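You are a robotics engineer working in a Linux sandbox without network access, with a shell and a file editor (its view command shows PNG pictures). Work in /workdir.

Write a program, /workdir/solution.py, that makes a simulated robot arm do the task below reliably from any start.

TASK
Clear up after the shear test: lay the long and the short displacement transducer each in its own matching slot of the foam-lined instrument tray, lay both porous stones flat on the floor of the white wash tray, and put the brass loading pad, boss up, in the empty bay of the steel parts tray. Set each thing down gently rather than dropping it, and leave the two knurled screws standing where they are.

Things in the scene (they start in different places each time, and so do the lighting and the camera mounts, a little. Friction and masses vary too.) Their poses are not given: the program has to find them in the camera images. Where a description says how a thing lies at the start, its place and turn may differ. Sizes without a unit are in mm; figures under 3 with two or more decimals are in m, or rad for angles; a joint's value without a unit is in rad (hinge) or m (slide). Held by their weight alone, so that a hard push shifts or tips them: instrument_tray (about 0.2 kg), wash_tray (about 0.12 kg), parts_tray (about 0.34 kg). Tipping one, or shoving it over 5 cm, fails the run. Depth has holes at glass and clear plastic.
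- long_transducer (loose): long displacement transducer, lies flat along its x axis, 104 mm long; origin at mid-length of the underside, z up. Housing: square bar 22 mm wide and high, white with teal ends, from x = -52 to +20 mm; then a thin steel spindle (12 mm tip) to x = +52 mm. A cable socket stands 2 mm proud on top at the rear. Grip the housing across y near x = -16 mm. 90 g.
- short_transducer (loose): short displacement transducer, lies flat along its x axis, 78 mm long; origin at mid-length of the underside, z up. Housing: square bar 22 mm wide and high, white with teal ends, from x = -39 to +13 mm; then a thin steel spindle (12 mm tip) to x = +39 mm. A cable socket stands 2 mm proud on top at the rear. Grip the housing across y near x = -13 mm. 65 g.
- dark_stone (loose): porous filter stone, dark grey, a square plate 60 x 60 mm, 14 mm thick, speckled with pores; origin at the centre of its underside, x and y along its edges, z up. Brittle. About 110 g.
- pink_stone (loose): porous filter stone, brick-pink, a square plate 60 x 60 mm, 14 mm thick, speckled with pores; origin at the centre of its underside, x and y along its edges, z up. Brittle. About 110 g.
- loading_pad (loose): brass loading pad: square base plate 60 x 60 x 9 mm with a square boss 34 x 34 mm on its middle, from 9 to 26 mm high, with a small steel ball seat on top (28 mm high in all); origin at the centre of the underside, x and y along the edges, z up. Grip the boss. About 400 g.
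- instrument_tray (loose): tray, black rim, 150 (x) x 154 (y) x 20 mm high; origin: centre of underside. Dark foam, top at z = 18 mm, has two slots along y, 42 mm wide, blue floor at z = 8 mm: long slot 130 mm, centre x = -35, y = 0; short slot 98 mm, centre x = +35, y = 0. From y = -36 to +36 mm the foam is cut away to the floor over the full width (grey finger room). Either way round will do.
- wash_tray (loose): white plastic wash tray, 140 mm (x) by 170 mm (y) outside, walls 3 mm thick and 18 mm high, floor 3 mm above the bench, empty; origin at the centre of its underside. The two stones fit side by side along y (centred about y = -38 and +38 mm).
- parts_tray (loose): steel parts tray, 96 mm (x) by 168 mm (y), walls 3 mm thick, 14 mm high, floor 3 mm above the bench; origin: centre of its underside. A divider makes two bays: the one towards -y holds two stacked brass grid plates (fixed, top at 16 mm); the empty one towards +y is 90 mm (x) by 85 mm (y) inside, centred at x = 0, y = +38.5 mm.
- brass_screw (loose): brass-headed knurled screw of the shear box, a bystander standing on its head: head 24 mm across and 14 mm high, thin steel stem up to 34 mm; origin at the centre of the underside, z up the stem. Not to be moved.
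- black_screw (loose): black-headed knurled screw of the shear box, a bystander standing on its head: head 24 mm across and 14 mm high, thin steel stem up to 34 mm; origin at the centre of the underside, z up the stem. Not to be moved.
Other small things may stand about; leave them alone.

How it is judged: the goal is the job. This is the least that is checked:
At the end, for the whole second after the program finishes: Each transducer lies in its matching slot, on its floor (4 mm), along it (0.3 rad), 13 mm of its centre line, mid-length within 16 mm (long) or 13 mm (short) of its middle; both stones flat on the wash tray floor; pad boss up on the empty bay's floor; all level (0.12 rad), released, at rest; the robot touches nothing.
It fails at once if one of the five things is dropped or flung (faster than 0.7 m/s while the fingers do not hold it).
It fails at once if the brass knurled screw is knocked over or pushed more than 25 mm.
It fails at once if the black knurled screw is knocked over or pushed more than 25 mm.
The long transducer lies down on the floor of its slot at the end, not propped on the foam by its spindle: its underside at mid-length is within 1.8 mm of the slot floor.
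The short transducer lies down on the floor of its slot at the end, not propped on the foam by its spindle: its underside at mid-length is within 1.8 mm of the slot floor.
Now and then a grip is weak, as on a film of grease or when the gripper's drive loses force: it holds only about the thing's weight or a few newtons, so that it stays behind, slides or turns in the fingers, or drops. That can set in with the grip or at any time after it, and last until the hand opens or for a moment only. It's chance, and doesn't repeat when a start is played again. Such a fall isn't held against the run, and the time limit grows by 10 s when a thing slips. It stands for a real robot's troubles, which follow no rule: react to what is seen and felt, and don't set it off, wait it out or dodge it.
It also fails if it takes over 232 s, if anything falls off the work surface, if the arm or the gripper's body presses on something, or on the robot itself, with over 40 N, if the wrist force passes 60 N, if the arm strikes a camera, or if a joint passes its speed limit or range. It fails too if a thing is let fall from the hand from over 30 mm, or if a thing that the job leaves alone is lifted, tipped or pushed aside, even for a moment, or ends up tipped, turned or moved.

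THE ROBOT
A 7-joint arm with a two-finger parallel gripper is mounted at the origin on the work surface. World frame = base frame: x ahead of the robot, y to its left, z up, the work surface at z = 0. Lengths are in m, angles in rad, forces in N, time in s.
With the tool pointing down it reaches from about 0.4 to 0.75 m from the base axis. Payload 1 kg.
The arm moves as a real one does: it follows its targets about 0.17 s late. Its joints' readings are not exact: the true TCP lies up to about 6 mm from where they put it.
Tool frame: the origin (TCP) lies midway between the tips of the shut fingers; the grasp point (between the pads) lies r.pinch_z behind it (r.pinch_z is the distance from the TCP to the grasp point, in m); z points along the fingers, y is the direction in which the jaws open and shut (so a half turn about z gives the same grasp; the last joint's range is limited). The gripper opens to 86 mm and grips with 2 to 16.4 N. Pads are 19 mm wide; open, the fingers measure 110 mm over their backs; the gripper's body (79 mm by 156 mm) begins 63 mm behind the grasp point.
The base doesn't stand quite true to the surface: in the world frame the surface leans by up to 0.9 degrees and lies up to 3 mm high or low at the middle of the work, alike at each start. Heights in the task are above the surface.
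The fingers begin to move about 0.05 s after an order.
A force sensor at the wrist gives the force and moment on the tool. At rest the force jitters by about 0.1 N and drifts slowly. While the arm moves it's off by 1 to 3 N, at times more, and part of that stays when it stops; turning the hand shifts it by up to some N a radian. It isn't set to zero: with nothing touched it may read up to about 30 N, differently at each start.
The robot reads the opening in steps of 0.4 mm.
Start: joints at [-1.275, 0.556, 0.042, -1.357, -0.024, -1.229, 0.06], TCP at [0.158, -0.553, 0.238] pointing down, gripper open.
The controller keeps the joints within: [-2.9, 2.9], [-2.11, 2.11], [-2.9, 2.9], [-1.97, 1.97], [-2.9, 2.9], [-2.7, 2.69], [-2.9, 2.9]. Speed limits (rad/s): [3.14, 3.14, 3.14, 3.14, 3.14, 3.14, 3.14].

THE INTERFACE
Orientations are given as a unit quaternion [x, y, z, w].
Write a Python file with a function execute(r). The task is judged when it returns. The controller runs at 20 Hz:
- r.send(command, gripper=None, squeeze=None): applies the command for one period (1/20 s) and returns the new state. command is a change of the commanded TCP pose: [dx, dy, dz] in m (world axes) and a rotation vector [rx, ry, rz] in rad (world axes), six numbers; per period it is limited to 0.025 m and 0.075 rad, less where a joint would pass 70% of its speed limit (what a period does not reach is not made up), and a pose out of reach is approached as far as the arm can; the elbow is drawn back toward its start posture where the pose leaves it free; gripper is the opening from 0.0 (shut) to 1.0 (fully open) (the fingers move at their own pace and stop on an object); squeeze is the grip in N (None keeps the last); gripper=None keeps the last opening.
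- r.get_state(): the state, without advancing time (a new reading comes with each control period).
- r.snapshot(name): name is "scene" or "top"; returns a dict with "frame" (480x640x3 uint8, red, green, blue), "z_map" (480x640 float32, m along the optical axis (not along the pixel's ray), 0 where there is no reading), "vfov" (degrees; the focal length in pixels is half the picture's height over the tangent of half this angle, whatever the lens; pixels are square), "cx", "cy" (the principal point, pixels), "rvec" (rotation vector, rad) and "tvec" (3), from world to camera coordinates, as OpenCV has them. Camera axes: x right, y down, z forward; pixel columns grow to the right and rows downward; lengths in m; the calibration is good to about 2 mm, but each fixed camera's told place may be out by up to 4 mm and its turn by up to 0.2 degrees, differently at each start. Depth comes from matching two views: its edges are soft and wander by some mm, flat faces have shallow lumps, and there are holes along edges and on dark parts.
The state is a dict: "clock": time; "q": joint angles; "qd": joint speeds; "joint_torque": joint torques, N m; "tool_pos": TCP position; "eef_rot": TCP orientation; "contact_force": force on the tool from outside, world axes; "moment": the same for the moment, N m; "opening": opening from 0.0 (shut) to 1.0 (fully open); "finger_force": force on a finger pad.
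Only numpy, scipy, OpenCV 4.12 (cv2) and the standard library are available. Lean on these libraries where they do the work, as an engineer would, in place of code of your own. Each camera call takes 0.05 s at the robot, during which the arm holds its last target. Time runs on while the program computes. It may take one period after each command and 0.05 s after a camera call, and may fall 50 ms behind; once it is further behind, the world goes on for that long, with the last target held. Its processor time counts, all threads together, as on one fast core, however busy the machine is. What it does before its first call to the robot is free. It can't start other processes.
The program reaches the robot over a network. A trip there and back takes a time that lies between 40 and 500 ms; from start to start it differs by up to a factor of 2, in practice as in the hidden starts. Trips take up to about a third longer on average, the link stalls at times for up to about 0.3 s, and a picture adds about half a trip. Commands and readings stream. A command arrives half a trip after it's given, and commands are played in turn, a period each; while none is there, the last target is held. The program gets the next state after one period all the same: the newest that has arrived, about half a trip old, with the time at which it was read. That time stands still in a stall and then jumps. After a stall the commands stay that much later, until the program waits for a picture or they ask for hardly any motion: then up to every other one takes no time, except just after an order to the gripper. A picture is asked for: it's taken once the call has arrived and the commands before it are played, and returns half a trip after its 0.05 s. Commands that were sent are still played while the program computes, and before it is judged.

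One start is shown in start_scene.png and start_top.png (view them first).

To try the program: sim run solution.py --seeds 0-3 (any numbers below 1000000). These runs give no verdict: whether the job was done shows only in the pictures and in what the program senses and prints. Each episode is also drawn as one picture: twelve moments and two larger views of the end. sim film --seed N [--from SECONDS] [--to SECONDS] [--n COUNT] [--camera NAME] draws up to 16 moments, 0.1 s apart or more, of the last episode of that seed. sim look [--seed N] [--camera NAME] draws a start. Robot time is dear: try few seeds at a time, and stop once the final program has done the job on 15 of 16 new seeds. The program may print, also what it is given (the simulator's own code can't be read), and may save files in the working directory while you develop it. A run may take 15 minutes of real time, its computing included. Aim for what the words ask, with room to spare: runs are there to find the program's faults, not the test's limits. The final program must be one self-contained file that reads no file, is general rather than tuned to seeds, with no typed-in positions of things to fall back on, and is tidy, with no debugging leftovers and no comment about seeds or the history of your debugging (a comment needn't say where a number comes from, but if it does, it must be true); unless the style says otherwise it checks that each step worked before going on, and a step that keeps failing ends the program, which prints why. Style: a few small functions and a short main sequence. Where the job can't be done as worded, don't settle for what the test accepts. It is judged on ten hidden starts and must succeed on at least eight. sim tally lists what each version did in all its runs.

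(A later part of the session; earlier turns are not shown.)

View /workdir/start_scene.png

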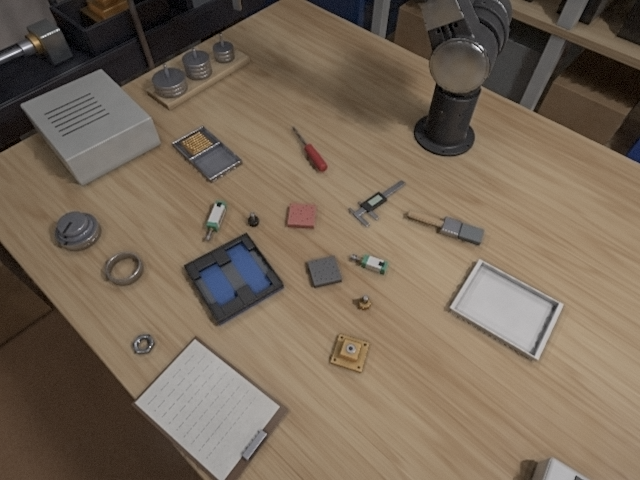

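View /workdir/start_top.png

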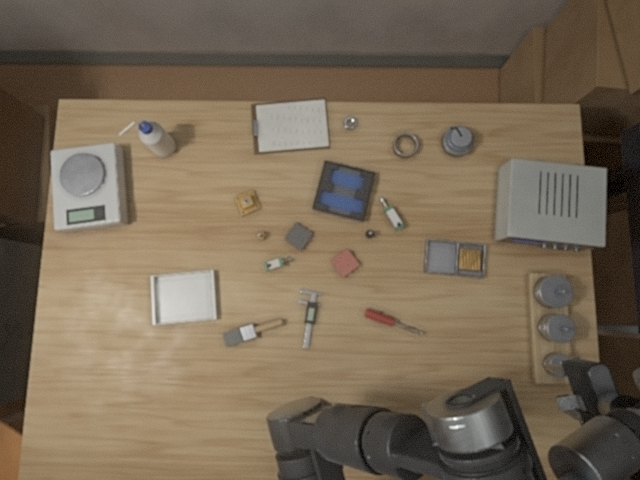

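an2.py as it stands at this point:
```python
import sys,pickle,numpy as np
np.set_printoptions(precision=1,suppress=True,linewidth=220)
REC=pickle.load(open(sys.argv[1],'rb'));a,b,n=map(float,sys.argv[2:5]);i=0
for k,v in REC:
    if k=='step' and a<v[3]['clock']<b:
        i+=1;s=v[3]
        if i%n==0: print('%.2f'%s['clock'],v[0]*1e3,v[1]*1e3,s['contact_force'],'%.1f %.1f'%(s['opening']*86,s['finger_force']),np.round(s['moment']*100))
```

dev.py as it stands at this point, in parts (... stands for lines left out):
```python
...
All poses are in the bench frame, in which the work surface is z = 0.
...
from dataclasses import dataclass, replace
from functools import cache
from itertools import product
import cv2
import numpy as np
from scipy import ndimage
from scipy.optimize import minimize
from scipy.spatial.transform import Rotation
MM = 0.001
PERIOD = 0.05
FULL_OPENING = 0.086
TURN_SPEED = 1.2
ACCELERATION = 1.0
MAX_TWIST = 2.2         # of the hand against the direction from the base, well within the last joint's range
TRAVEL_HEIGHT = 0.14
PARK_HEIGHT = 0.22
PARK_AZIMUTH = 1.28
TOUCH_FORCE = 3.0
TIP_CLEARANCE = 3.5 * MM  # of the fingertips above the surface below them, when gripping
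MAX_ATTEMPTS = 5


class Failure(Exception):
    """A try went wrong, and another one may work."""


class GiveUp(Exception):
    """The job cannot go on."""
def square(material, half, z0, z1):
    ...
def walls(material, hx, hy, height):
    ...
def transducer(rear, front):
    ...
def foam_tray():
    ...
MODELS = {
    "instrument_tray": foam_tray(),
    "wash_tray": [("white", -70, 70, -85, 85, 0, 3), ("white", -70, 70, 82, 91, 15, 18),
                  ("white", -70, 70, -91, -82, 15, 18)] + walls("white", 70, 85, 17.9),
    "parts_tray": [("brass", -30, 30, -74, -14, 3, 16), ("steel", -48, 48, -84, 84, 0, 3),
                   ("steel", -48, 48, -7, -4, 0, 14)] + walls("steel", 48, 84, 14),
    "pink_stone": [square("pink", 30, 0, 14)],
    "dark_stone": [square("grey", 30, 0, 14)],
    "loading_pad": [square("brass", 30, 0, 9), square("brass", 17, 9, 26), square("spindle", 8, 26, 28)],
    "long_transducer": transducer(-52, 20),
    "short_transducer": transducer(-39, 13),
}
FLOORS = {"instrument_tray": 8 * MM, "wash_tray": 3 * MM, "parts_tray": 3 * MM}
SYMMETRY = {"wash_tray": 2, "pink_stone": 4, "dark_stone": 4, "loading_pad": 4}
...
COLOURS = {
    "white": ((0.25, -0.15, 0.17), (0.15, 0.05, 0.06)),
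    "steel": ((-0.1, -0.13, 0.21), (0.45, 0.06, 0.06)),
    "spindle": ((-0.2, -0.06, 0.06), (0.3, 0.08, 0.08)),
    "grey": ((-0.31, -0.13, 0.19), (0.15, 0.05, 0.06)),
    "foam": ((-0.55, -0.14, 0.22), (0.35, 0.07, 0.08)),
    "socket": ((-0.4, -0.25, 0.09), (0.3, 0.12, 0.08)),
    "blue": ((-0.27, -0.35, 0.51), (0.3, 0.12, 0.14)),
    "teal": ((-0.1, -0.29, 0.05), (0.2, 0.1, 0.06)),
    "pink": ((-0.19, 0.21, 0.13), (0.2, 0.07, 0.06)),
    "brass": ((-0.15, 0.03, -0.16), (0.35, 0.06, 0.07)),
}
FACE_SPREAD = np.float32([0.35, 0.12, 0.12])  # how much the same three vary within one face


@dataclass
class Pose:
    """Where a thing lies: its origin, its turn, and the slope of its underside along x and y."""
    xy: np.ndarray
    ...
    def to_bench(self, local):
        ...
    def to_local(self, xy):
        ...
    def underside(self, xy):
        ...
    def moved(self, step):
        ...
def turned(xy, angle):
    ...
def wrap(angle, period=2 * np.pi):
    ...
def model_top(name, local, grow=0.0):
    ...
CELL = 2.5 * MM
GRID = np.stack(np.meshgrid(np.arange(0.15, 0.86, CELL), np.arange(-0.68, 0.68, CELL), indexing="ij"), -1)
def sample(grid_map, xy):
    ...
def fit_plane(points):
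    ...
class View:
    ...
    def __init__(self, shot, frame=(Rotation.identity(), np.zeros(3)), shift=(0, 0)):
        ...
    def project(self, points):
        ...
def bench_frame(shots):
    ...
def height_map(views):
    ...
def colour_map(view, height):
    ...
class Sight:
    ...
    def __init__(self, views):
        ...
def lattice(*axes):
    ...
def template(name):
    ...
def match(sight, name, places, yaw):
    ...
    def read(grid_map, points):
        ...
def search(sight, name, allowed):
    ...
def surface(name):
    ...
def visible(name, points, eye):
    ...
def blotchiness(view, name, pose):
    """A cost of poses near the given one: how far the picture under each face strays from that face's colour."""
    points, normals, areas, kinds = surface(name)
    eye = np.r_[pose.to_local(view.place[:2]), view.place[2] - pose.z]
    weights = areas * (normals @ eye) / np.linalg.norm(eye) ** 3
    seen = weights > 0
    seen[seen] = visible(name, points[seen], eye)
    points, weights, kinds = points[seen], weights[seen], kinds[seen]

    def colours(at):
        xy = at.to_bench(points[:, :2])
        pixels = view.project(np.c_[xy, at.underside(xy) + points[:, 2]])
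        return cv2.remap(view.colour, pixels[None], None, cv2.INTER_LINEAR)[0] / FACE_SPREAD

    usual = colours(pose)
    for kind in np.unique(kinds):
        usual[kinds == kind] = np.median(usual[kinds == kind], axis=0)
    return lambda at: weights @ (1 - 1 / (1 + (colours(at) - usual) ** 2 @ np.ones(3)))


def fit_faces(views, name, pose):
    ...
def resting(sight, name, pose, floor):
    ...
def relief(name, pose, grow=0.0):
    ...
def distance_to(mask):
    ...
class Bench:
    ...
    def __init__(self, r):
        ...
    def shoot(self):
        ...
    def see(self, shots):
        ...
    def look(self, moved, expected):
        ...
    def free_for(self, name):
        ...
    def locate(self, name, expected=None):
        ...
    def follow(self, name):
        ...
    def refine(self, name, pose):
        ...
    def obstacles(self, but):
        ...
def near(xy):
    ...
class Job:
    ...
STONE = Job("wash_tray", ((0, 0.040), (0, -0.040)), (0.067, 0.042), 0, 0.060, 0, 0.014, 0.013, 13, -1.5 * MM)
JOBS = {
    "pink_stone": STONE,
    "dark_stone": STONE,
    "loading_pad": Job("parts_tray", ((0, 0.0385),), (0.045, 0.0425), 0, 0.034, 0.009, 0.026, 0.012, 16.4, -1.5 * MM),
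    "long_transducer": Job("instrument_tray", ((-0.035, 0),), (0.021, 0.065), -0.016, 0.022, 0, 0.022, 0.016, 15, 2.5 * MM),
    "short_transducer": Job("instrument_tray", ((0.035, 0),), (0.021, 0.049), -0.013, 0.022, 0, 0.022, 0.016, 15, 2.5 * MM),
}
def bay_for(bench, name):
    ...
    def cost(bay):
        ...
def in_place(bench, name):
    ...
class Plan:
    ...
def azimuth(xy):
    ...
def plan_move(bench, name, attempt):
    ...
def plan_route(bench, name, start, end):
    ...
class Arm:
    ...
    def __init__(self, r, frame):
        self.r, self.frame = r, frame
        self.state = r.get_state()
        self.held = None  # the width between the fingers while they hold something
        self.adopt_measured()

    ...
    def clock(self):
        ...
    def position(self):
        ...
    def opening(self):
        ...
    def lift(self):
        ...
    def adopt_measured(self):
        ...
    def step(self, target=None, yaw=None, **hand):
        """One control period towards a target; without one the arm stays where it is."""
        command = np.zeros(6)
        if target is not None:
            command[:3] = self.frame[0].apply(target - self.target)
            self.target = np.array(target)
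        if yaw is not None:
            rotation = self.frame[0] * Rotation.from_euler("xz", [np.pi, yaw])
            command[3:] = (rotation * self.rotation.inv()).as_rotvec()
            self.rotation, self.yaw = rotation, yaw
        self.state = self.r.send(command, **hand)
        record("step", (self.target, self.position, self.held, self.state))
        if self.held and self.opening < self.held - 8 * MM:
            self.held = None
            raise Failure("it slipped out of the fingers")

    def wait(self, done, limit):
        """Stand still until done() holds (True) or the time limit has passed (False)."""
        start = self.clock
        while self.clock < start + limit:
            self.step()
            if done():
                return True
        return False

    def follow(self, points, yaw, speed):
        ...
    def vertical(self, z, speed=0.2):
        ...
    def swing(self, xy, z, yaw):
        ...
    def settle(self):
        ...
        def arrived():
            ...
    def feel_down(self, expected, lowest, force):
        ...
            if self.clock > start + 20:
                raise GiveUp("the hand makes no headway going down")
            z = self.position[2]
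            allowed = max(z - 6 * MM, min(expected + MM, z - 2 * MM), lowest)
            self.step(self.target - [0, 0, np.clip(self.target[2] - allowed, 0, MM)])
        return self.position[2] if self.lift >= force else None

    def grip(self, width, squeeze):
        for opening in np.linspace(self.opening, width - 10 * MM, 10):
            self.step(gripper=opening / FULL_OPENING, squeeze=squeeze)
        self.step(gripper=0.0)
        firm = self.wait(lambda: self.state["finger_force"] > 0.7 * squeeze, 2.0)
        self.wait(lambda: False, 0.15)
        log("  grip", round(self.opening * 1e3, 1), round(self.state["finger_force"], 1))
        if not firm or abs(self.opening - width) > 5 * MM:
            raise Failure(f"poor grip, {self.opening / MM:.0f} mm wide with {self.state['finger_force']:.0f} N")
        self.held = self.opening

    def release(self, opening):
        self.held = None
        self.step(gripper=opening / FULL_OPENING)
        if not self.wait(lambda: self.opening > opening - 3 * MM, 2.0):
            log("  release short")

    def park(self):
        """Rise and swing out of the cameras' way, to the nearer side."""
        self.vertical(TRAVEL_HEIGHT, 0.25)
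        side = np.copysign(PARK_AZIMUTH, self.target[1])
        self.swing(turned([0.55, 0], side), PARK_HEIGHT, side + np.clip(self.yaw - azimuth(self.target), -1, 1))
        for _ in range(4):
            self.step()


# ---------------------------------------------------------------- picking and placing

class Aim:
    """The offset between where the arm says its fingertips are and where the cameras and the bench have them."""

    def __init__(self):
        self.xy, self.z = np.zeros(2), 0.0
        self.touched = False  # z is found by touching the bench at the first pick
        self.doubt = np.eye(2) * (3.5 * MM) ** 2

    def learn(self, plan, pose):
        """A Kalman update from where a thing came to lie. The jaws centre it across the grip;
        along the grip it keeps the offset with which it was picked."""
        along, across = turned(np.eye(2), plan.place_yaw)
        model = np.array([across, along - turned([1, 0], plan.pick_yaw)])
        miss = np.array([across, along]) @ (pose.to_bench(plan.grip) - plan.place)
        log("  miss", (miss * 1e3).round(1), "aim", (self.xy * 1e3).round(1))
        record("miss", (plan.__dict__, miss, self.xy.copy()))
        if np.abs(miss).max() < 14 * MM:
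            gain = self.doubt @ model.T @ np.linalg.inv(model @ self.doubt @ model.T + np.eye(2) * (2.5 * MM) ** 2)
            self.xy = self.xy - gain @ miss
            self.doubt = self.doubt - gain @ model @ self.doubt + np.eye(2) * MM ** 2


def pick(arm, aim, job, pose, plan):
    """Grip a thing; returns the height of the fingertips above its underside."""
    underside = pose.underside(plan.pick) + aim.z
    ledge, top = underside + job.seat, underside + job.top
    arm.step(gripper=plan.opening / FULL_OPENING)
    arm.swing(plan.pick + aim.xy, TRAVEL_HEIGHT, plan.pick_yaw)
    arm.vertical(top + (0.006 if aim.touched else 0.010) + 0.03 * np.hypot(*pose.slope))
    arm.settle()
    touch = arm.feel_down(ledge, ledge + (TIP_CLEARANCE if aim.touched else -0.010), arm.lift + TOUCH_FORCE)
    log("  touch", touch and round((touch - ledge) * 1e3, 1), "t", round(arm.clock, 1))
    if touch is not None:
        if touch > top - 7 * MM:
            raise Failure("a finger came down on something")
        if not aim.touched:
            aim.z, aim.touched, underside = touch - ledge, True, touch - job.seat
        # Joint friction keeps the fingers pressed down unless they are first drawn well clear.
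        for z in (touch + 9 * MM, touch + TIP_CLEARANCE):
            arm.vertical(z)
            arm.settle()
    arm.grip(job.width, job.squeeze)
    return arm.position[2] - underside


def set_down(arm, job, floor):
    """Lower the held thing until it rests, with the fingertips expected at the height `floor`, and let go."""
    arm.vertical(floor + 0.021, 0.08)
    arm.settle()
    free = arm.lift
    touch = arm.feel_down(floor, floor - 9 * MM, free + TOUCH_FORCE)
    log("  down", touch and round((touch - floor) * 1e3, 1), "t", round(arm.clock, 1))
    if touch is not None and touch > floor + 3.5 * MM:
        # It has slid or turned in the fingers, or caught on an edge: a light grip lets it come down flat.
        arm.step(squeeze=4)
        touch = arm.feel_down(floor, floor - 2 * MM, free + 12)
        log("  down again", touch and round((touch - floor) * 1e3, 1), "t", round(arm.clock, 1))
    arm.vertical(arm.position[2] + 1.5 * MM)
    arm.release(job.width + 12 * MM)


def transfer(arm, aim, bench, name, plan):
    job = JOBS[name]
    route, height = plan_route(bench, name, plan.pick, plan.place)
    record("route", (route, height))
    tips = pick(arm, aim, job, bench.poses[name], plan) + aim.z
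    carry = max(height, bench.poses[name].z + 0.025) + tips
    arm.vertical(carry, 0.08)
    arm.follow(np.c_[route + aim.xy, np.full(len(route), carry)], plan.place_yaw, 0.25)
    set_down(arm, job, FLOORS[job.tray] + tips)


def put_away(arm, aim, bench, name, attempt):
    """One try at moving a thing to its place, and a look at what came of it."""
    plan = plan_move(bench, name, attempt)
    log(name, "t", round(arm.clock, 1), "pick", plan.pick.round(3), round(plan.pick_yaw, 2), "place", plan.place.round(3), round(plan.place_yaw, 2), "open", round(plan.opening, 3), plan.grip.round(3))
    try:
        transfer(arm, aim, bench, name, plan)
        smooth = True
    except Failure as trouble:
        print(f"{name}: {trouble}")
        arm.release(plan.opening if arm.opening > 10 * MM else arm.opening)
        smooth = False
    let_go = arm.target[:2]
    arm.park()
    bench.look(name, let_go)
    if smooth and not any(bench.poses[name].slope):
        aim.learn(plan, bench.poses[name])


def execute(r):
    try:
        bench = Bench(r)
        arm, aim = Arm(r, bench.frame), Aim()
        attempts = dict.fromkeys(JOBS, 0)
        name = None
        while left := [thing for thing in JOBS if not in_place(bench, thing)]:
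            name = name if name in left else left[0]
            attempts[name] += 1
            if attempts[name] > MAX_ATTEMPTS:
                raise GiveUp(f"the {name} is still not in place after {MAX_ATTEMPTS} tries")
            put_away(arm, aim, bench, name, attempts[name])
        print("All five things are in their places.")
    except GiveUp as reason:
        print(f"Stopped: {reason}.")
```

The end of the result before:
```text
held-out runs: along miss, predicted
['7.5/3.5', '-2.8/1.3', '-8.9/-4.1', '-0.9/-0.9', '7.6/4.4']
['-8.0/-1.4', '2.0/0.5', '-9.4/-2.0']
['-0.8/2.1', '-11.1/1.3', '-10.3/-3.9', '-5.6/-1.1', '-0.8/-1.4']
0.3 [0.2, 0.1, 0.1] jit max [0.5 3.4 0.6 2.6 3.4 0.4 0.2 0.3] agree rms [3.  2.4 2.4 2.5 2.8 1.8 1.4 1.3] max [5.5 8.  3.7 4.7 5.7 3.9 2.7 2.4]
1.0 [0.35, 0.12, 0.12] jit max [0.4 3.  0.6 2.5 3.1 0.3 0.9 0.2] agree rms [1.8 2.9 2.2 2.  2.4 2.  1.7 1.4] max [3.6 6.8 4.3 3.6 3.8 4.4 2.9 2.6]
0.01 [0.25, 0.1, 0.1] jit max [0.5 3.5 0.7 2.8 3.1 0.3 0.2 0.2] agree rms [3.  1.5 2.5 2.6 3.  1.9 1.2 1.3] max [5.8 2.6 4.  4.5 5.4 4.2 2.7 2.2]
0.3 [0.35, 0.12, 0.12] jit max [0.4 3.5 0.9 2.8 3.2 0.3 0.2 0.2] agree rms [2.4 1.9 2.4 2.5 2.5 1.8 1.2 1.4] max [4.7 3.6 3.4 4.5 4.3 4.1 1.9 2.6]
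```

```bash
cd /workdir; cat > df.py <<'E'
import pickle,sys,cv2,numpy as np
R=pickle.load(open(sys.argv[1],'rb'));S=[v for k,v in R if k=='shots']
a,b=S[2][1]['frame'].astype(int),S[3][1]['frame'].astype(int)
im=np.hstack([a,np.clip(128+2*(b-a),0,255)]).astype('u1');cv2.imwrite('a.png',cv2.resize(im,None,fx=1.5,fy=1.5)[...,::-1])
E
python3 df.py runs/r_*208971.pkl; python3 an2.py runs/r_*208971.pkl 52.5 60 3; sim film --seed 9 --from 53 --to 64 --n 12
```

View /workdir/a.png

```text
52.56 [552.6 390.7   5. ] [552.7 390.6   7. ] [ -7.3  -3.9 -10.2] 60.3 13.0 [ 16. -18.  -2.]
52.77 [552.6 390.7   5. ] [552.7 390.6   7. ] [ -7.4  -3.9 -10.3] 60.3 13.0 [ 16. -19.  -2.]
52.92 [552.6 390.7   5. ] [552.7 390.6   6.9] [ -7.4  -4.  -10.3] 60.3 13.0 [ 16. -19.  -2.]
53.08 [552.6 390.7   4.3] [552.7 390.6   5.8] [ -7.2  -4.  -10.4] 60.3 13.0 [ 16. -19.  -1.]
53.22 [552.6 390.7   3.1] [552.6 390.6   5.2] [ -7.3  -4.  -10.5] 60.3 13.0 [ 15. -19.  -3.]
53.38 [552.6 390.7   3.1] [552.7 390.7   5.2] [ -7.1  -4.  -10. ] 60.3 13.0 [ 15. -19.  -1.]
53.51 [552.6 390.7   3.1] [552.7 390.7   5.2] [ -7.2  -4.  -10.1] 60.3 13.0 [ 15. -18.  -0.]
53.66 [552.6 390.7   3.1] [552.7 390.7   5.1] [-7.4 -3.9 -9.9] 60.3 13.0 [ 15. -18.  -2.]
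53.80 [552.6 390.7   3.1] [552.7 390.7   5. ] [-7.7 -4.1 -9. ] 60.3 13.0 [ 11. -13.  -2.]
53.96 [552.6 390.7   3.5] [552.8 390.8   4.8] [-8.8 -4.4 -5.6] 60.3 13.0 [ 8.  8. -2.]
54.08 [552.6 390.7   6.3] [552.8 391.1   4.1] [-8.7 -4.2 -5.6] 60.3 13.0 [11.  5. -3.]
54.23 [552.6 390.7   6.3] [552.9 391.1   3.7] [-8.9 -3.9 -4.7] 60.3 13.4 [14.  3. -4.]
54.40 [552.6 390.7   6.3] [552.9 391.1   3.7] [-8.9 -3.8 -4.1] 60.3 13.6 [18.  3. -4.]
54.58 [552.6 390.7   6.3] [552.9 391.1   3.7] [-9.1 -3.8 -3.9] 60.3 14.0 [15.  7. -3.]
54.70 [552.6 390.7   6.3] [552.9 391.1   3.7] [-9.  -3.8 -4.7] 60.3 14.0 [14.  3. -3.]
54.85 [552.6 390.7   6.3] [551.5 391.2   3.8] [-10.2  -3.7  -3.8] 70.7 2.7 [15. 11. -5.]
55.01 [552.6 390.7  15.2] [551.6 391.1   3.8] [-9.8 -3.5 -4.4] 71.8 2.4 [22.  7. -3.]
55.14 [552.6 390.7  37.9] [551.5 391.1   3.8] [-9.6 -3.4 -5. ] 71.8 2.2 [27.  8. -1.]
55.33 [552.6 390.7  67.9] [552.2 390.5   3.8] [-8.1 -3.  -7.1] 71.8 1.1 [35. -7.  2.]
55.44 [552.6 390.7  98.9] [552.3 390.5   3.8] [-7.8 -2.6 -7.7] 71.8 0.8 [ 39. -13.   4.]
55.57 [552.6 390.7 124.7] [552.  388.1   4.5] [-7.6 -4.5 -9.9] 71.8 0.0 [ 14. -17.  -1.]
55.77 [552.6 390.7 138.9] [552.2 389.1  22. ] [ -6.4  -2.9 -10.5] 71.8 0.0 [ 17. -18.  -2.]
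55.89 [549.3 393.3 140.7] [553.8 388.5  43.3] [ -6.5  -4.6 -10. ] 71.8 0.0 [ 15. -20.  -1.]
56.04 [532.9 406.  144.3] [554.4 388.6  73.3] [ -6.   -3.7 -10.1] 71.8 0.0 [ 16. -18.  -2.]
56.19 [504.4 426.2 150.4] [554.3 388.2 100.9] [-7.3 -3.5 -9.3] 71.8 0.0 [ 15. -18.  -1.]
56.37 [465.7 450.  158.4] [553.8 389.9 128.7] [-7.5 -4.2 -9. ] 71.8 0.0 [ 15. -20.  -2.]
56.52 [419.  473.9 167.9] [552.  391.7 138.2] [-6.8 -3.7 -9.5] 71.8 0.0 [ 16. -19.  -1.]
56.67 [367.1 494.9 178.2] [549.4 394.  142.7] [-5.8 -4.4 -9.2] 71.8 0.0 [ 13. -28.  -3.]
56.81 [313.6 511.  188.7] [530.  407.8 146.1] [-7.4 -3.9 -9.3] 71.8 0.0 [ 15. -21.  -2.]
56.94 [262.3 521.2 198.9] [501.9 428.1 151.4] [ -7.1  -3.7 -10. ] 71.8 0.0 [ 17. -20.  -3.]
57.12 [217.3 526.1 207.9] [453.4 457.6 161.7] [-7.6 -4.1 -9.2] 71.8 0.0 [ 19. -19.  -4.]
57.20 [182.6 527.4 214.9] [430.1 469.7 166.5] [-7.4 -3.5 -9.2] 71.8 0.0 [ 20. -18.  -5.]
57.34 [161.9 527.1 219.1] [382.6 490.4 176.3] [-8.9 -4.  -9.5] 71.8 0.0 [ 21. -16.  -6.]
57.58 [157.7 526.9 220. ] [300.1 515.5 193.1] [ -7.1  -3.1 -10.5] 71.8 0.0 [ 23. -12.  -8.]
57.58 [157.7 526.9 220. ] [300.1 515.5 193.1] [ -7.1  -3.1 -10.5] 71.8 0.0 [ 23. -12.  -8.]
picture: /workdir/pics/part_1_9.png
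```

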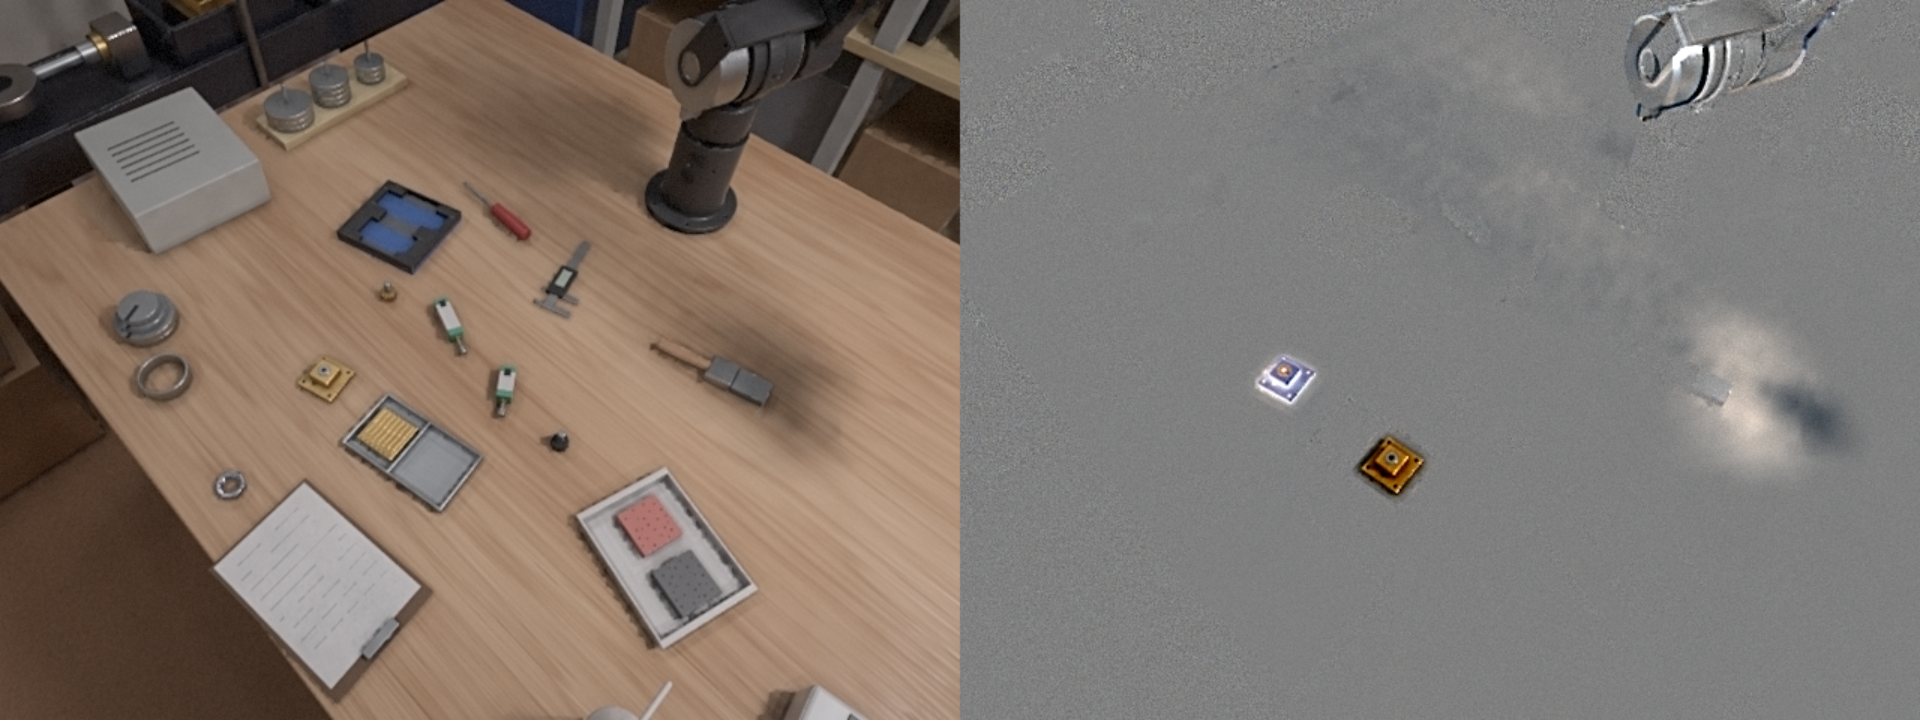

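```bash
cd /workdir; python3 - <<'E'
s=open('dev.py').read()
def rep(a,b):
    global s
    assert a in s,a
    s=s.replace(a,b)
rep("[0.35, 0.12, 0.12]","[0.3, 0.12, 0.12]")
rep("    weights = areas * (normals @ eye) / np.linalg.norm(eye) ** 3\n","    trust = 0.3 + 0.7 * normals[:, 2]  # side faces are easily taken for shadows\n    weights = trust * areas * (normals @ eye) / np.linalg.norm(eye) ** 3\n")
rep("TIP_CLEARANCE = 3.5 * MM","TIP_CLEARANCE = 4 * MM")
rep("MAX_ATTEMPTS = 5\n","MAX_ATTEMPTS = 5\nLAST_START = 205        # s; a try begun later than this would overrun the time allowed\n")
rep('''        self.held = None  # the width between the fingers while they hold something''','''        self.holding = False''')
rep('''self.position, self.held, self.state))
        if self.held and self.opening < self.held - 8 * MM:
            self.held = None
''','''self.position, self.holding or None, self.state))
        if self.holding and self.opening < 3 * MM:
            self.holding = False
''')
a=s.index('    def grip(');b=s.index('    def park(')
s=s[:a]+'''    def grip(self, width, squeeze):
        """Shut the fingers gently on a thing, once more if the grip is weak or of the wrong width."""
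        wide = self.opening
        for _ in range(2):
            for opening in np.linspace(wide, width - 10 * MM, 10):
                self.step(gripper=opening / FULL_OPENING, squeeze=squeeze)
            self.step(gripper=0.0)
            firm = self.wait(lambda: self.state["finger_force"] > 0.7 * squeeze, 2.0)
            self.pause(3)
            log("  grip", round(self.opening * 1e3, 1), round(self.state["finger_force"], 1))
            self.holding = firm and abs(self.opening - width) < 5 * MM
            if self.holding:
                return
            self.release(wide)
        raise Failure("the fingers got no proper grip")

    def release(self, opening):
        self.holding = False
        self.step(gripper=opening / FULL_OPENING)
        if not self.wait(lambda: self.opening > opening - 5 * MM, 3.0):
            raise GiveUp("the fingers do not open")

'''+s[b:]
rep('''        for _ in range(4):
            self.step()
''','''        self.pause(4)
''')
rep('''    def wait(self''','''    def pause(self, periods):
        for _ in range(periods):
            self.step()

    def wait(self''')
a=s.index('class Aim');b=s.index('def pick(')
s=s[:a]+'''class Aim:
    """How far the fingertips truly are from where they are sent, as the cameras and the bench have it."""

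    def __init__(self):
        self.z, self.touched = 0.0, False  # z is found by touching the bench at the first pick
        self.terms = np.array([1.7, 3.2, -3.2, 1.4]) * MM  # usual for this arm; see `effects`
        self.doubt = np.diag(np.array([2.5, 2.5, 1.2, 1.0]) * MM) ** 2

    @staticmethod
    def effects(xy):
        """The level offset at a place for each term: along x, along y, away from the base, and a slight turn."""
        return np.c_[np.eye(2), xy / np.linalg.norm(xy), turned(xy - [0.55, 0], np.pi / 2) / 0.3]

    def at(self, xy):
        """Where to send the hand for it to come to xy."""
        return xy - self.effects(xy) @ self.terms

    def learn(self, plan, pose):
        """A Kalman update from where a thing came to lie.

        The jaws centre a thing across the grip; along the grip it keeps the offset it was picked with.
        """
        axes = turned(np.eye(2), plan.place_yaw)
        model = axes @ self.effects(plan.place)
        model[0] -= turned([1, 0], plan.pick_yaw) @ self.effects(plan.pick)
        miss = axes @ (pose.to_bench(plan.grip) - plan.place)
        log("  miss along/across", (miss * 1e3).round(1), "aim", (self.terms * 1e3).round(1))
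        record("miss2", (plan.__dict__, miss, self.terms.copy()))
        spread = model @ self.doubt @ model.T + np.eye(2) * (2 * MM) ** 2
        if miss @ np.linalg.solve(spread, miss) < 3.5 ** 2:  # a wider miss is a slip, not the arm's doing
            gain = self.doubt @ model.T @ np.linalg.inv(spread)
            self.terms = self.terms + gain @ miss
            self.doubt = self.doubt - gain @ model @ self.doubt


'''+s[b:]
rep('''    underside = pose.underside(plan.pick) + aim.z
''','''    lean = abs(turned([0, job.width / 2], plan.pick_yaw) @ pose.slope)
    underside = max(pose.underside(plan.pick) - lean, 0) + aim.z
''')
rep("plan.pick + aim.xy,","aim.at(plan.pick),")
rep("arm.vertical(top + (0.006 if aim.touched else 0.010) + 0.03 * np.hypot(*pose.slope))","arm.vertical(top + (0.006 if aim.touched else 0.010) + 0.06 * np.hypot(*pose.slope))")
rep("np.c_[route + aim.xy, np.full(len(route), carry)]","[[*aim.at(xy), carry] for xy in route]")
rep("arm.position[2] + 1.5 * MM)","arm.position[2] + 2.5 * MM)")
rep('''        arm.release(plan.opening if arm.opening > 10 * MM else arm.opening)
''','')
rep('''            put_away(arm''','''            if arm.clock > LAST_START:
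                raise GiveUp(f"no time is left for the {name}")
            put_away(arm''')
open('dev.py','w').write(s)
E
cat > inject.py <<'E'


_plan=plan_move
def plan_move(bench,name,attempt):
    p=_plan(bench,name,attempt);tray=bench.poses[JOBS[name].tray]
    if attempt==1 and name in OFF:
        o=np.array(OFF[name])*MM
        if 'stone' in name: o[1]*=np.sign(bay_for(bench,name)[1])
        if 'transducer' in name: o[1]*=np.sign(np.sin(bench.poses[name].yaw+p.place_yaw-p.pick_yaw-tray.yaw))
        p.place=p.place+turned(o,tray.yaw);log('INJECT',name,OFF[name])
    return p
E
(cat dev.py inject.py; echo "OFF={'pink_stone':(0,28),'loading_pad':(0,24),'short_transducer':(0,15)}"; cat hooks.py) > inj1.py
(cat dev.py inject.py; echo "OFF={'dark_stone':(0,-40),'long_transducer':(0,-24),'short_transducer':(22,0)}"; cat hooks.py) > inj2.py
sim run inj1.py --seeds 11; sim run inj2.py --seeds 12
```

```text
seed 11: ran (48.44 s, 2.02 s of it while the program computed)
  peaks (forces smoothed over 0.04 s; joint_speed as a share of its limit): {'wrist_N': 9.08, 'joint_speed': 0.23}
  printed:
      clear 38.6
    INJECT pink_stone (0, 28)
    pink_stone t 3.2 pick [0.53  0.316] -1.01 place [ 0.334 -0.223] -1.59 open 0.086 [0. 0.]
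      settle short [-0.9 -4.1  2.7] [ 0.53  0.87  0.07 -1.44 -0.09 -0.83  1.64]
      touch 0.3 t 15.1
      grip 60.3 13.0
      down 13.5 t 26.6
    Stopped: the hand makes no headway going down.
    /workdir/runs/r_1799228289_210635.pkl
seed 11 drawn, picture: /workdir/pics/film_21_11.png
1 run
seed 12: ran (101.81 s, 2.46 s of it while the program computed)
  peaks (forces smoothed over 0.04 s; joint_speed as a share of its limit): {'wrist_N': 25.15, 'joint_speed': 0.42}
  printed:
      clear 18.9
    pink_stone t 2.4 pick [0.552 0.228] 0.28 place [0.546 0.101] 1.67 open 0.086 [0. 0.]
      settle short [-0.1 -3.6  3. ] [ 0.35  0.82  0.13 -1.55 -0.14 -0.76  0.25]
      touch 0.6 t 13.6
      grip 60.3 13.0
      down 0.1 t 25.1
      trays [[374.3, -350.4], [549.5, 61.3], [366.3, 268.2]]
      miss along/across [ 1.7 -1.4] aim [ 1.7  3.2 -3.2  1.4]
      clear 12.6
    INJECT dark_stone (0, -40)
    dark_stone t 29.1 pick [ 0.459 -0.097] -0.26 place [0.549 0.061] -1.48 open 0.086 [0. 0.]
      touch None t 38.4
      grip 60.3 13.0
      down 12.9 t 45.2
      down again 12.8 t 45.2
      trays [[374.4, -350.3], [549.5, 61.3], [366.3, 268.2]]
      clear 24.1
    dark_stone t 49.6 pick [0.551 0.059] 0.12 place [0.553 0.021] -1.48 open 0.086 [0. 0.]
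      touch 11.4 t 58.8
    dark_stone: a finger came down on something
      trays [[374.4, -350.3], [549.5, 61.3], [366.3, 268.2]]
      clear 12.0
    dark_stone t 62.1 pick [0.551 0.06 ] -1.45 place [0.553 0.021] -1.48 open 0.082 [0. 0.]
      touch None t 74.1
      grip 60.3 13.0
      down 7.6 t 80.0
    Stopped: the hand makes no headway going down.
    /workdir/runs/r_1799228500_213876.pkl
seed 12 drawn, picture: /workdir/pics/film_22_12.png
1 run
```

```bash
cd /workdir; python3 an2.py runs/r_*210635.pkl 25 32 4; echo; python3 an2.py runs/r_*213876.pkl 44 47 3; echo; python3 an2.py runs/r_*213876.pkl 74 85 4; python3 ov.py runs/r_*213876.pkl; python3 - <<'E'
import pickle,glob
for k,v in pickle.load(open(glob.glob('runs/r_*213876.pkl')[0],'rb')):
    if k=='log' and 'dark' in v: print(v)
E
```

View /workdir/a.png

```text
25.22 [ 333.9 -226.5   27.8] [ 335.2 -225.6   29.5] [-9.2  5.7 -8. ] 60.3 13.0 [ 7. -0. -8.]
25.41 [ 333.9 -226.5   23.8] [ 335.2 -225.6   29.4] [-9.4  5.8 -8.1] 60.3 13.0 [ 6. -1. -8.]
25.49 [ 333.9 -226.5   23.3] [ 335.1 -225.6   29.3] [-9.5  5.7 -8.1] 60.3 13.0 [ 6. -1. -9.]
25.78 [ 333.9 -226.5   23.2] [ 334.8 -226.2   28.8] [-9.2  6.  -7.5] 60.3 13.0 [ 5. -2. -8.]
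25.98 [ 333.9 -226.5   20.6] [ 334.2 -226.2   25.6] [-9.7  5.7 -7.7] 60.3 13.0 [ 5. -1. -7.]
26.18 [ 333.9 -226.5   18. ] [ 334.  -226.4   23.9] [-9.7  5.9 -7.7] 60.3 13.0 [ 6. -1. -8.]
26.39 [ 333.9 -226.5   17.8] [ 334.1 -226.4   23.6] [-10.    5.5  -7.8] 60.3 13.0 [ 6. -1. -9.]
26.62 [ 333.9 -226.5   15.9] [ 334.  -226.7   21.3] [-9.5  5.9 -2.7] 60.3 13.0 [23.  6. -9.]
26.82 [ 333.9 -226.5   14.2] [ 334.  -227.5   20. ] [-9.8  6.1  0.3] 60.3 13.0 [23.  5. -6.]
27.01 [ 333.9 -226.5   13.5] [ 334.  -227.7   19.4] [-9.9  6.1  0.2] 60.3 13.0 [20.  7. -7.]
27.19 [ 333.9 -226.5   11.9] [ 334.  -228.4   17.6] [-9.2  5.  -5.3] 60.3 4.0 [-7. -5. -8.]
27.38 [ 333.9 -226.5   10.3] [ 333.9 -228.    15.9] [-9.7  4.8 -5.1] 60.3 4.0 [-11.  -1.  -8.]
27.59 [ 333.9 -226.5    9.3] [ 334.  -227.5   15.3] [-10.7   4.9   1.2] 60.3 4.0 [ -5.  25. -11.]
27.77 [ 333.9 -226.5    8.9] [ 334.  -227.4   14.7] [-10.8   5.6   1.2] 60.3 4.0 [  0.  22. -10.]
28.02 [ 333.9 -226.5    8.8] [ 334.  -227.3   12.4] [-11.    5.8   1. ] 60.3 4.0 [ -1.  24. -10.]
28.22 [ 333.9 -226.5    8.8] [ 334.  -227.1   11. ] [-10.8   5.6   1.3] 60.3 4.0 [ 1. 24. -9.]
28.34 [ 333.9 -226.5    8.7] [ 334.  -227.1   10.5] [-11.    5.8   1.2] 60.3 4.0 [ 2. 24. -9.]
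28.54 [ 333.9 -226.5    8.3] [ 334.  -227.1   10.3] [-11.    5.9   1.6] 60.3 4.0 [  3.  25. -10.]
28.69 [ 333.9 -226.5    8.3] [ 334.  -227.1   10.3] [-11.1   5.9   1.7] 60.3 4.0 [  2.  26. -10.]
29.00 [ 333.9 -226.5    8.3] [ 334.  -227.1   10.2] [-11.3   5.9   1.8] 60.3 4.0 [  5.  26. -10.]
29.21 [ 333.9 -226.5    7.8] [ 334.  -227.1    9.7] [-11.    6.1   1.5] 60.3 4.0 [ 6. 22. -9.]
29.40 [ 333.9 -226.5    7.7] [ 334.  -227.1    9.7] [-11.1   6.2   1.4] 60.3 4.0 [  6.  22. -10.]
29.57 [ 333.9 -226.5    7.7] [ 334.  -227.1    9.7] [-11.    6.    1.7] 60.3 4.0 [  7.  22. -10.]
29.80 [ 333.9 -226.5    7.4] [ 334.  -227.1    9.4] [-11.    6.3   1.5] 60.3 4.0 [ 7. 21. -9.]
30.00 [ 333.9 -226.5    7.3] [ 334.  -227.1    9.3] [-11.    6.1   2. ] 60.3 4.0 [  8.  22. -10.]
30.17 [ 333.9 -226.5    7.3] [ 334.  -227.1    9.3] [-11.    6.2   2. ] 60.3 4.0 [  7.  23. -10.]
30.32 [ 333.9 -226.5    7.3] [ 334.  -227.1    9.2] [-11.2   5.8   1.8] 60.3 4.0 [ 5. 23. -9.]
30.62 [ 333.9 -226.5    6.7] [ 334.  -227.1    8.7] [-11.    5.9   1.5] 60.3 4.0 [ 4. 26. -9.]
30.77 [ 333.9 -226.5    6.7] [ 334.  -227.     8.7] [-11.1   5.8   1.7] 60.3 4.0 [ 4. 27. -9.]
30.95 [ 333.9 -226.5    6.7] [ 334.  -227.     8.7] [-11.2   5.9   1.8] 60.3 4.0 [ 4. 26. -9.]
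31.19 [ 333.9 -226.5    6.2] [ 334.  -227.     8.3] [-10.9   6.2   2.2] 60.3 4.0 [ 8. 24. -9.]
31.31 [ 333.9 -226.5    6.2] [ 334.  -227.     8.2] [-11.    6.    1.5] 60.3 4.0 [ 8. 21. -8.]
31.62 [ 333.9 -226.5    6.2] [ 334.  -227.     8.1] [-10.9   6.3   1.9] 60.3 4.0 [  8.  24. -10.]
31.79 [ 333.9 -226.5    6. ] [ 334.  -227.     7.9] [-11.    6.    1.7] 60.3 4.0 [  7.  25. -10.]

44.12 [551.1  57.2  22.6] [550.9  56.9  28.7] [ 4.5 15.8 -4.9] 60.3 13.0 [-66.  36.  61.]
44.27 [551.1  57.2  22. ] [550.9  56.9  27.3] [ 4.4 15.6 -5. ] 60.3 13.0 [-67.  36.  62.]
44.38 [551.1  57.2  20.4] [551.   57.   25.7] [ 4.6 15.4 -5.2] 60.3 13.0 [-66.  34.  60.]
44.58 [551.1  57.2  17.9] [550.7  56.9  22.9] [ 4.5 15.9 -4.6] 60.3 13.0 [-67.  34.  62.]
44.67 [551.1  57.2  16.8] [550.9  56.9  22.8] [ 4.4 16.1 -4.8] 60.3 13.0 [-67.  33.  61.]
44.88 [551.1  57.2  16.8] [551.1  57.   22.5] [ 4.5 15.9 -4.9] 60.3 13.0 [-66.  33.  62.]
44.98 [551.1  57.2  15.7] [551.1  56.8  21.6] [ 4.4 15.8 -3.9] 60.3 13.0 [-67.  37.  62.]
45.17 [551.1  57.2  14.7] [551.1  56.3  20.5] [ 2.2 15.5  4.4] 60.3 13.0 [-63.  77.  64.]
45.33 [551.1  57.2  16.9] [551.1  56.1  20.1] [ 0.9 15.5  7.7] 60.3 13.0 [-57.  96.  65.]
45.44 [551.1  57.2  22.3] [551.1  55.9  19.8] [ 1.2 15.7  8. ] 60.3 13.0 [-57.  99.  65.]
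45.53 [551.1  57.2  22.9] [551.2  55.9  19.8] [ 0.9 15.8  9.3] 60.3 13.0 [-54. 106.  64.]
45.77 [551.1  57.2  22.9] [551.7  55.   16.4] [ 4.3 14.  -1.4] 60.3 4.0 [-90.  36.  63.]
45.88 [551.1  57.2  22.9] [551.7  55.2  16.2] [ 4.4 13.6 -0.4] 60.3 4.0 [-106.   37.   62.]
45.97 [551.1  57.2  22.9] [551.4  56.4  16.5] [ 4.6 14.6 -4.8] 60.3 4.0 [-79.  31.  60.]
46.23 [551.1  57.2  22.9] [551.8  57.2  22.8] [ 5.  15.3 -3.7] 70.7 0.0 [-67.  35.  60.]
46.35 [551.1  57.2  31.6] [551.1  57.5  22.8] [ 4.6 15.8 -3.5] 71.8 0.0 [-66.  35.  61.]
46.48 [551.1  57.2  53.3] [550.8  57.1  22.9] [ 4.5 15.9 -3.6] 71.8 0.0 [-67.  34.  61.]
46.65 [551.1  57.2  81.5] [550.4  57.   22.9] [ 4.5 15.8 -3.5] 71.8 0.0 [-67.  33.  61.]
46.75 [551.1  57.2 109.7] [550.3  57.   22.9] [ 4.4 16.  -3.8] 71.8 0.0 [-66.  34.  62.]
46.95 [551.1  57.2 131.3] [550.9  57.   26.1] [ 4.3 15.9 -4.3] 71.8 0.0 [-67.  33.  61.]

74.22 [552.3  55.6  17.5] [552.   55.4  17.8] [ 4.2 15.6 -3.7] 81.9 0.0 [-66.  34.  61.]
74.42 [552.3  55.6  17.5] [552.1  55.4  17.5] [ 4.5 16.  -3.6] 81.9 0.0 [-66.  33.  61.]
74.59 [552.3  55.6  17.5] [552.   55.4  17.2] [ 4.5 15.8 -3.5] 81.9 0.0 [-66.  34.  61.]
74.80 [552.3  55.6  17.5] [551.8  55.4  16.9] [ 4.5 15.9 -3.6] 81.6 0.0 [-67.  34.  63.]
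74.97 [552.3  55.6  17.5] [551.7  55.3  16.7] [ 4.4 15.8 -3.6] 70.7 0.0 [-67.  33.  61.]
75.19 [552.3  55.6  17.5] [551.5  55.2  16.5] [ 4.1 15.7 -2.8] 60.3 12.9 [-64.  36.  61.]
75.43 [552.3  55.6  19.5] [551.7  55.2  16.4] [ 4.2 15.9 -1.9] 60.3 13.0 [-69.  37.  62.]
75.61 [552.3  55.6  31.5] [551.6  55.2  16.3] [ 4.2 15.9 -1.7] 60.3 13.0 [-69.  36.  62.]
75.78 [552.3  55.6  43.4] [551.6  55.2  16.5] [ 4.7 15.7 -4.6] 60.3 13.0 [-72.  30.  61.]
75.96 [552.5  52.2  45.5] [551.7  55.6  16.9] [ 4.2 16.  -5.1] 60.3 13.0 [-69.  32.  62.]
76.22 [553.6  33.7  45.5] [551.2  55.3  23.7] [ 4.1 15.4 -5.5] 60.3 13.0 [-67.  36.  61.]
76.22 [554.6  18.   45.5] [551.2  55.3  23.7] [ 4.1 15.4 -5.5] 60.3 13.0 [-67.  36.  61.]
76.62 [554.6  17.1  39.8] [551.6  54.9  44.2] [ 4.4 16.4 -4.8] 60.3 13.0 [-65.  34.  61.]
76.83 [554.6  17.1  28.3] [551.9  50.7  45. ] [ 4.6 17.1 -5.2] 60.3 13.0 [-63.  35.  62.]
77.04 [554.6  17.1  27.5] [553.4  31.6  45.4] [ 4.2 15.4 -4.8] 60.3 13.0 [-69.  34.  62.]
77.24 [554.6  17.1  27.5] [554.3  17.9  45.7] [ 4.5 15.5 -5. ] 60.3 13.0 [-72.  34.  61.]
77.34 [554.6  17.1  27.5] [554.9  17.3  45.5] [ 3.9 16.1 -4.9] 60.3 13.0 [-69.  38.  62.]
77.61 [554.6  17.1  27.5] [557.7  17.8  32.8] [ 5.  15.6 -5.3] 60.3 13.0 [-67.  31.  60.]
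77.84 [554.6  17.1  27.5] [555.6  17.2  28.5] [ 4.5 16.  -5. ] 60.3 13.0 [-67.  33.  61.]
78.02 [554.6  17.1  24.5] [554.9  17.1  27.9] [ 4.5 15.8 -4.8] 60.3 13.0 [-68.  34.  62.]
78.19 [554.6  17.1  21.7] [554.7  17.   27.7] [ 4.6 16.  -5. ] 60.3 13.0 [-66.  35.  60.]
78.38 [554.6  17.1  21.6] [554.6  16.9  27.6] [ 4.4 15.8 -4.9] 60.3 13.0 [-67.  33.  61.]
78.52 [554.6  17.1  21.3] [554.9  17.   26.6] [ 4.3 15.8 -4.5] 60.3 13.0 [-66.  32.  62.]
78.78 [554.6  17.1  17.7] [554.5  17.   22.9] [ 4.2 15.8 -5. ] 60.3 13.0 [-66.  33.  61.]
79.01 [554.6  17.1  15.8] [554.5  16.9  21.7] [ 4.4 15.8 -5.3] 60.3 13.0 [-67.  33.  61.]
79.18 [554.6  17.1  15.6] [554.6  16.9  21.3] [ 4.5 16.  -5.3] 60.3 13.0 [-67.  35.  61.]
79.43 [554.6  17.1  13.4] [554.4  17.   17.8] [ 4.2 16.1 -5.1] 60.3 13.0 [-67.  34.  61.]
79.63 [554.6  17.1  10.2] [554.5  17.   16. ] [ 4.5 16.  -4.6] 60.3 13.0 [-66.  34.  61.]
79.84 [554.6  17.1   9.7] [554.6  17.   15.4] [ 4.5 15.9 -4.6] 60.3 13.0 [-65.  34.  63.]
80.03 [554.6  17.1   8.9] [554.7  17.2  13.9] [ 2.4 17.   1.4] 60.3 13.0 [-60.  63.  59.]
80.17 [554.6  17.1   7.5] [554.6  18.2  11.9] [ 2.9 17.4  1.7] 60.3 13.0 [-40.  65.  59.]
80.41 [554.6  17.1   7.5] [554.6  18.6  10.8] [ 2.2 18.1  1.9] 60.3 13.0 [-38.  68.  60.]
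80.59 [554.6  17.1   7.1] [554.9  17.    8.9] [ 4.6 16.2 -3.2] 60.3 4.0 [-60.  33.  61.]
80.84 [554.6  17.1   5.7] [554.6  17.    7.6] [ 4.7 16.2 -3.1] 60.3 4.0 [-64.  27.  61.]
81.03 [554.6  17.1   5.6] [554.6  17.    7.6] [ 4.6 16.2 -3.1] 60.3 4.0 [-61.  27.  63.]
81.18 [554.6  17.1   5.6] [554.7  17.    7.6] [ 4.5 16.6 -2.9] 60.3 4.0 [-57.  29.  63.]
81.38 [554.6  17.1   5.4] [554.6  16.9   7.4] [ 2.9 17.5  4.1] 60.3 4.0 [-36.  60.  63.]
81.53 [554.6  17.1   5.3] [554.6  16.9   7.3] [ 2.7 17.5  4.7] 60.3 4.0 [-36.  69.  63.]
81.79 [554.6  17.1   5.2] [554.6  16.8   7.2] [ 2.7 17.5  5.1] 60.3 4.0 [-37.  72.  64.]
82.04 [554.6  17.1   5.2] [554.6  16.9   7.2] [ 2.6 17.5  5.2] 60.3 4.0 [-36.  73.  64.]
82.24 [554.6  17.1   5.1] [554.6  16.8   7.1] [ 2.5 16.9  4.4] 60.3 4.0 [-44.  72.  61.]
82.44 [554.6  17.1   5.1] [554.6  16.8   7.1] [ 2.3 16.9  4.7] 60.3 4.0 [-45.  73.  61.]
82.52 [554.6  17.1   5.1] [554.6  16.8   7.1] [ 2.5 16.9  4.8] 60.3 4.0 [-46.  74.  61.]
82.81 [554.6  17.1   5.1] [554.6  16.8   7.1] [ 2.3 17.1  4.9] 60.3 4.0 [-40.  75.  61.]
83.04 [554.6  17.1   5.1] [554.6  16.8   7.1] [ 2.2 17.2  5.1] 60.3 4.0 [-40.  76.  61.]
83.21 [554.6  17.1   5.1] [554.6  16.8   7.1] [ 2.3 17.   5.1] 60.3 4.0 [-41.  77.  62.]
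83.41 [554.6  17.1   5.1] [554.6  16.8   7.1] [ 2.4 17.1  5. ] 60.3 4.0 [-40.  76.  62.]
83.60 [554.6  17.1   5.1] [554.6  16.8   7.1] [ 2.1 17.1  5.2] 60.3 4.0 [-41.  76.  62.]
83.83 [554.6  17.1   5.1] [554.6  16.8   7.1] [ 2.3 17.2  5.2] 60.3 4.0 [-41.  76.  62.]
83.99 [554.6  17.1   5.1] [554.6  16.8   7.1] [ 2.3 17.2  5.3] 60.3 4.0 [-42.  77.  62.]
84.18 [554.6  17.1   5.1] [554.6  16.8   7.1] [ 2.1 17.   5.3] 60.3 4.0 [-41.  78.  63.]
84.39 [554.6  17.1   5. ] [554.6  16.8   7. ] [ 2.5 17.   4.7] 60.3 4.0 [-42.  76.  62.]
84.55 [554.6  17.1   5. ] [554.6  16.8   7. ] [ 2.3 17.2  4.6] 60.3 4.0 [-40.  76.  62.]
84.83 [554.6  17.1   5. ] [554.6  16.8   7. ] [ 2.2 17.   4.6] 60.3 4.0 [-40.  76.  62.]
pink_stone [0.9 1.5] 3.0 True [[374.3, -350.4], [549.5, 61.3], [366.3, 268.2]]
dark_stone [ 1.7 -1.5] 13.1 False [[374.4, -350.3], [549.5, 61.3], [366.3, 268.2]]
dark_stone [-2.3 38.7] 13.1 False [[374.4, -350.3], [549.5, 61.3], [366.3, 268.2]]
   locate dark_stone 0.86
   rest dark_stone -0.2 [ 0.037 -0.011]
   locate dark_stone 0.86
   rest dark_stone -0.3 [ 0.038 -0.014]
   spare dark_stone -105.4
   follow dark_stone 0.86
   rest dark_stone -1.2 [0.028 0.01 ]
   spare dark_stone -106.0
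INJECT dark_stone (0, -40)
dark_stone t 29.1 pick [ 0.459 -0.097] -0.26 place [0.549 0.061] -1.48 open 0.086 [0. 0.]
   locate dark_stone 0.71
   rest dark_stone 10.1 [-0.037  0.249]
   spare dark_stone -27.0
dark_stone t 49.6 pick [0.551 0.059] 0.12 place [0.553 0.021] -1.48 open 0.086 [0. 0.]
   locate dark_stone 0.7
   rest dark_stone 10.1 [-0.026  0.274]
   spare dark_stone -27.2
dark_stone t 62.1 pick [0.551 0.06 ] -1.45 place [0.553 0.021] -1.48 open 0.082 [0. 0.]
```

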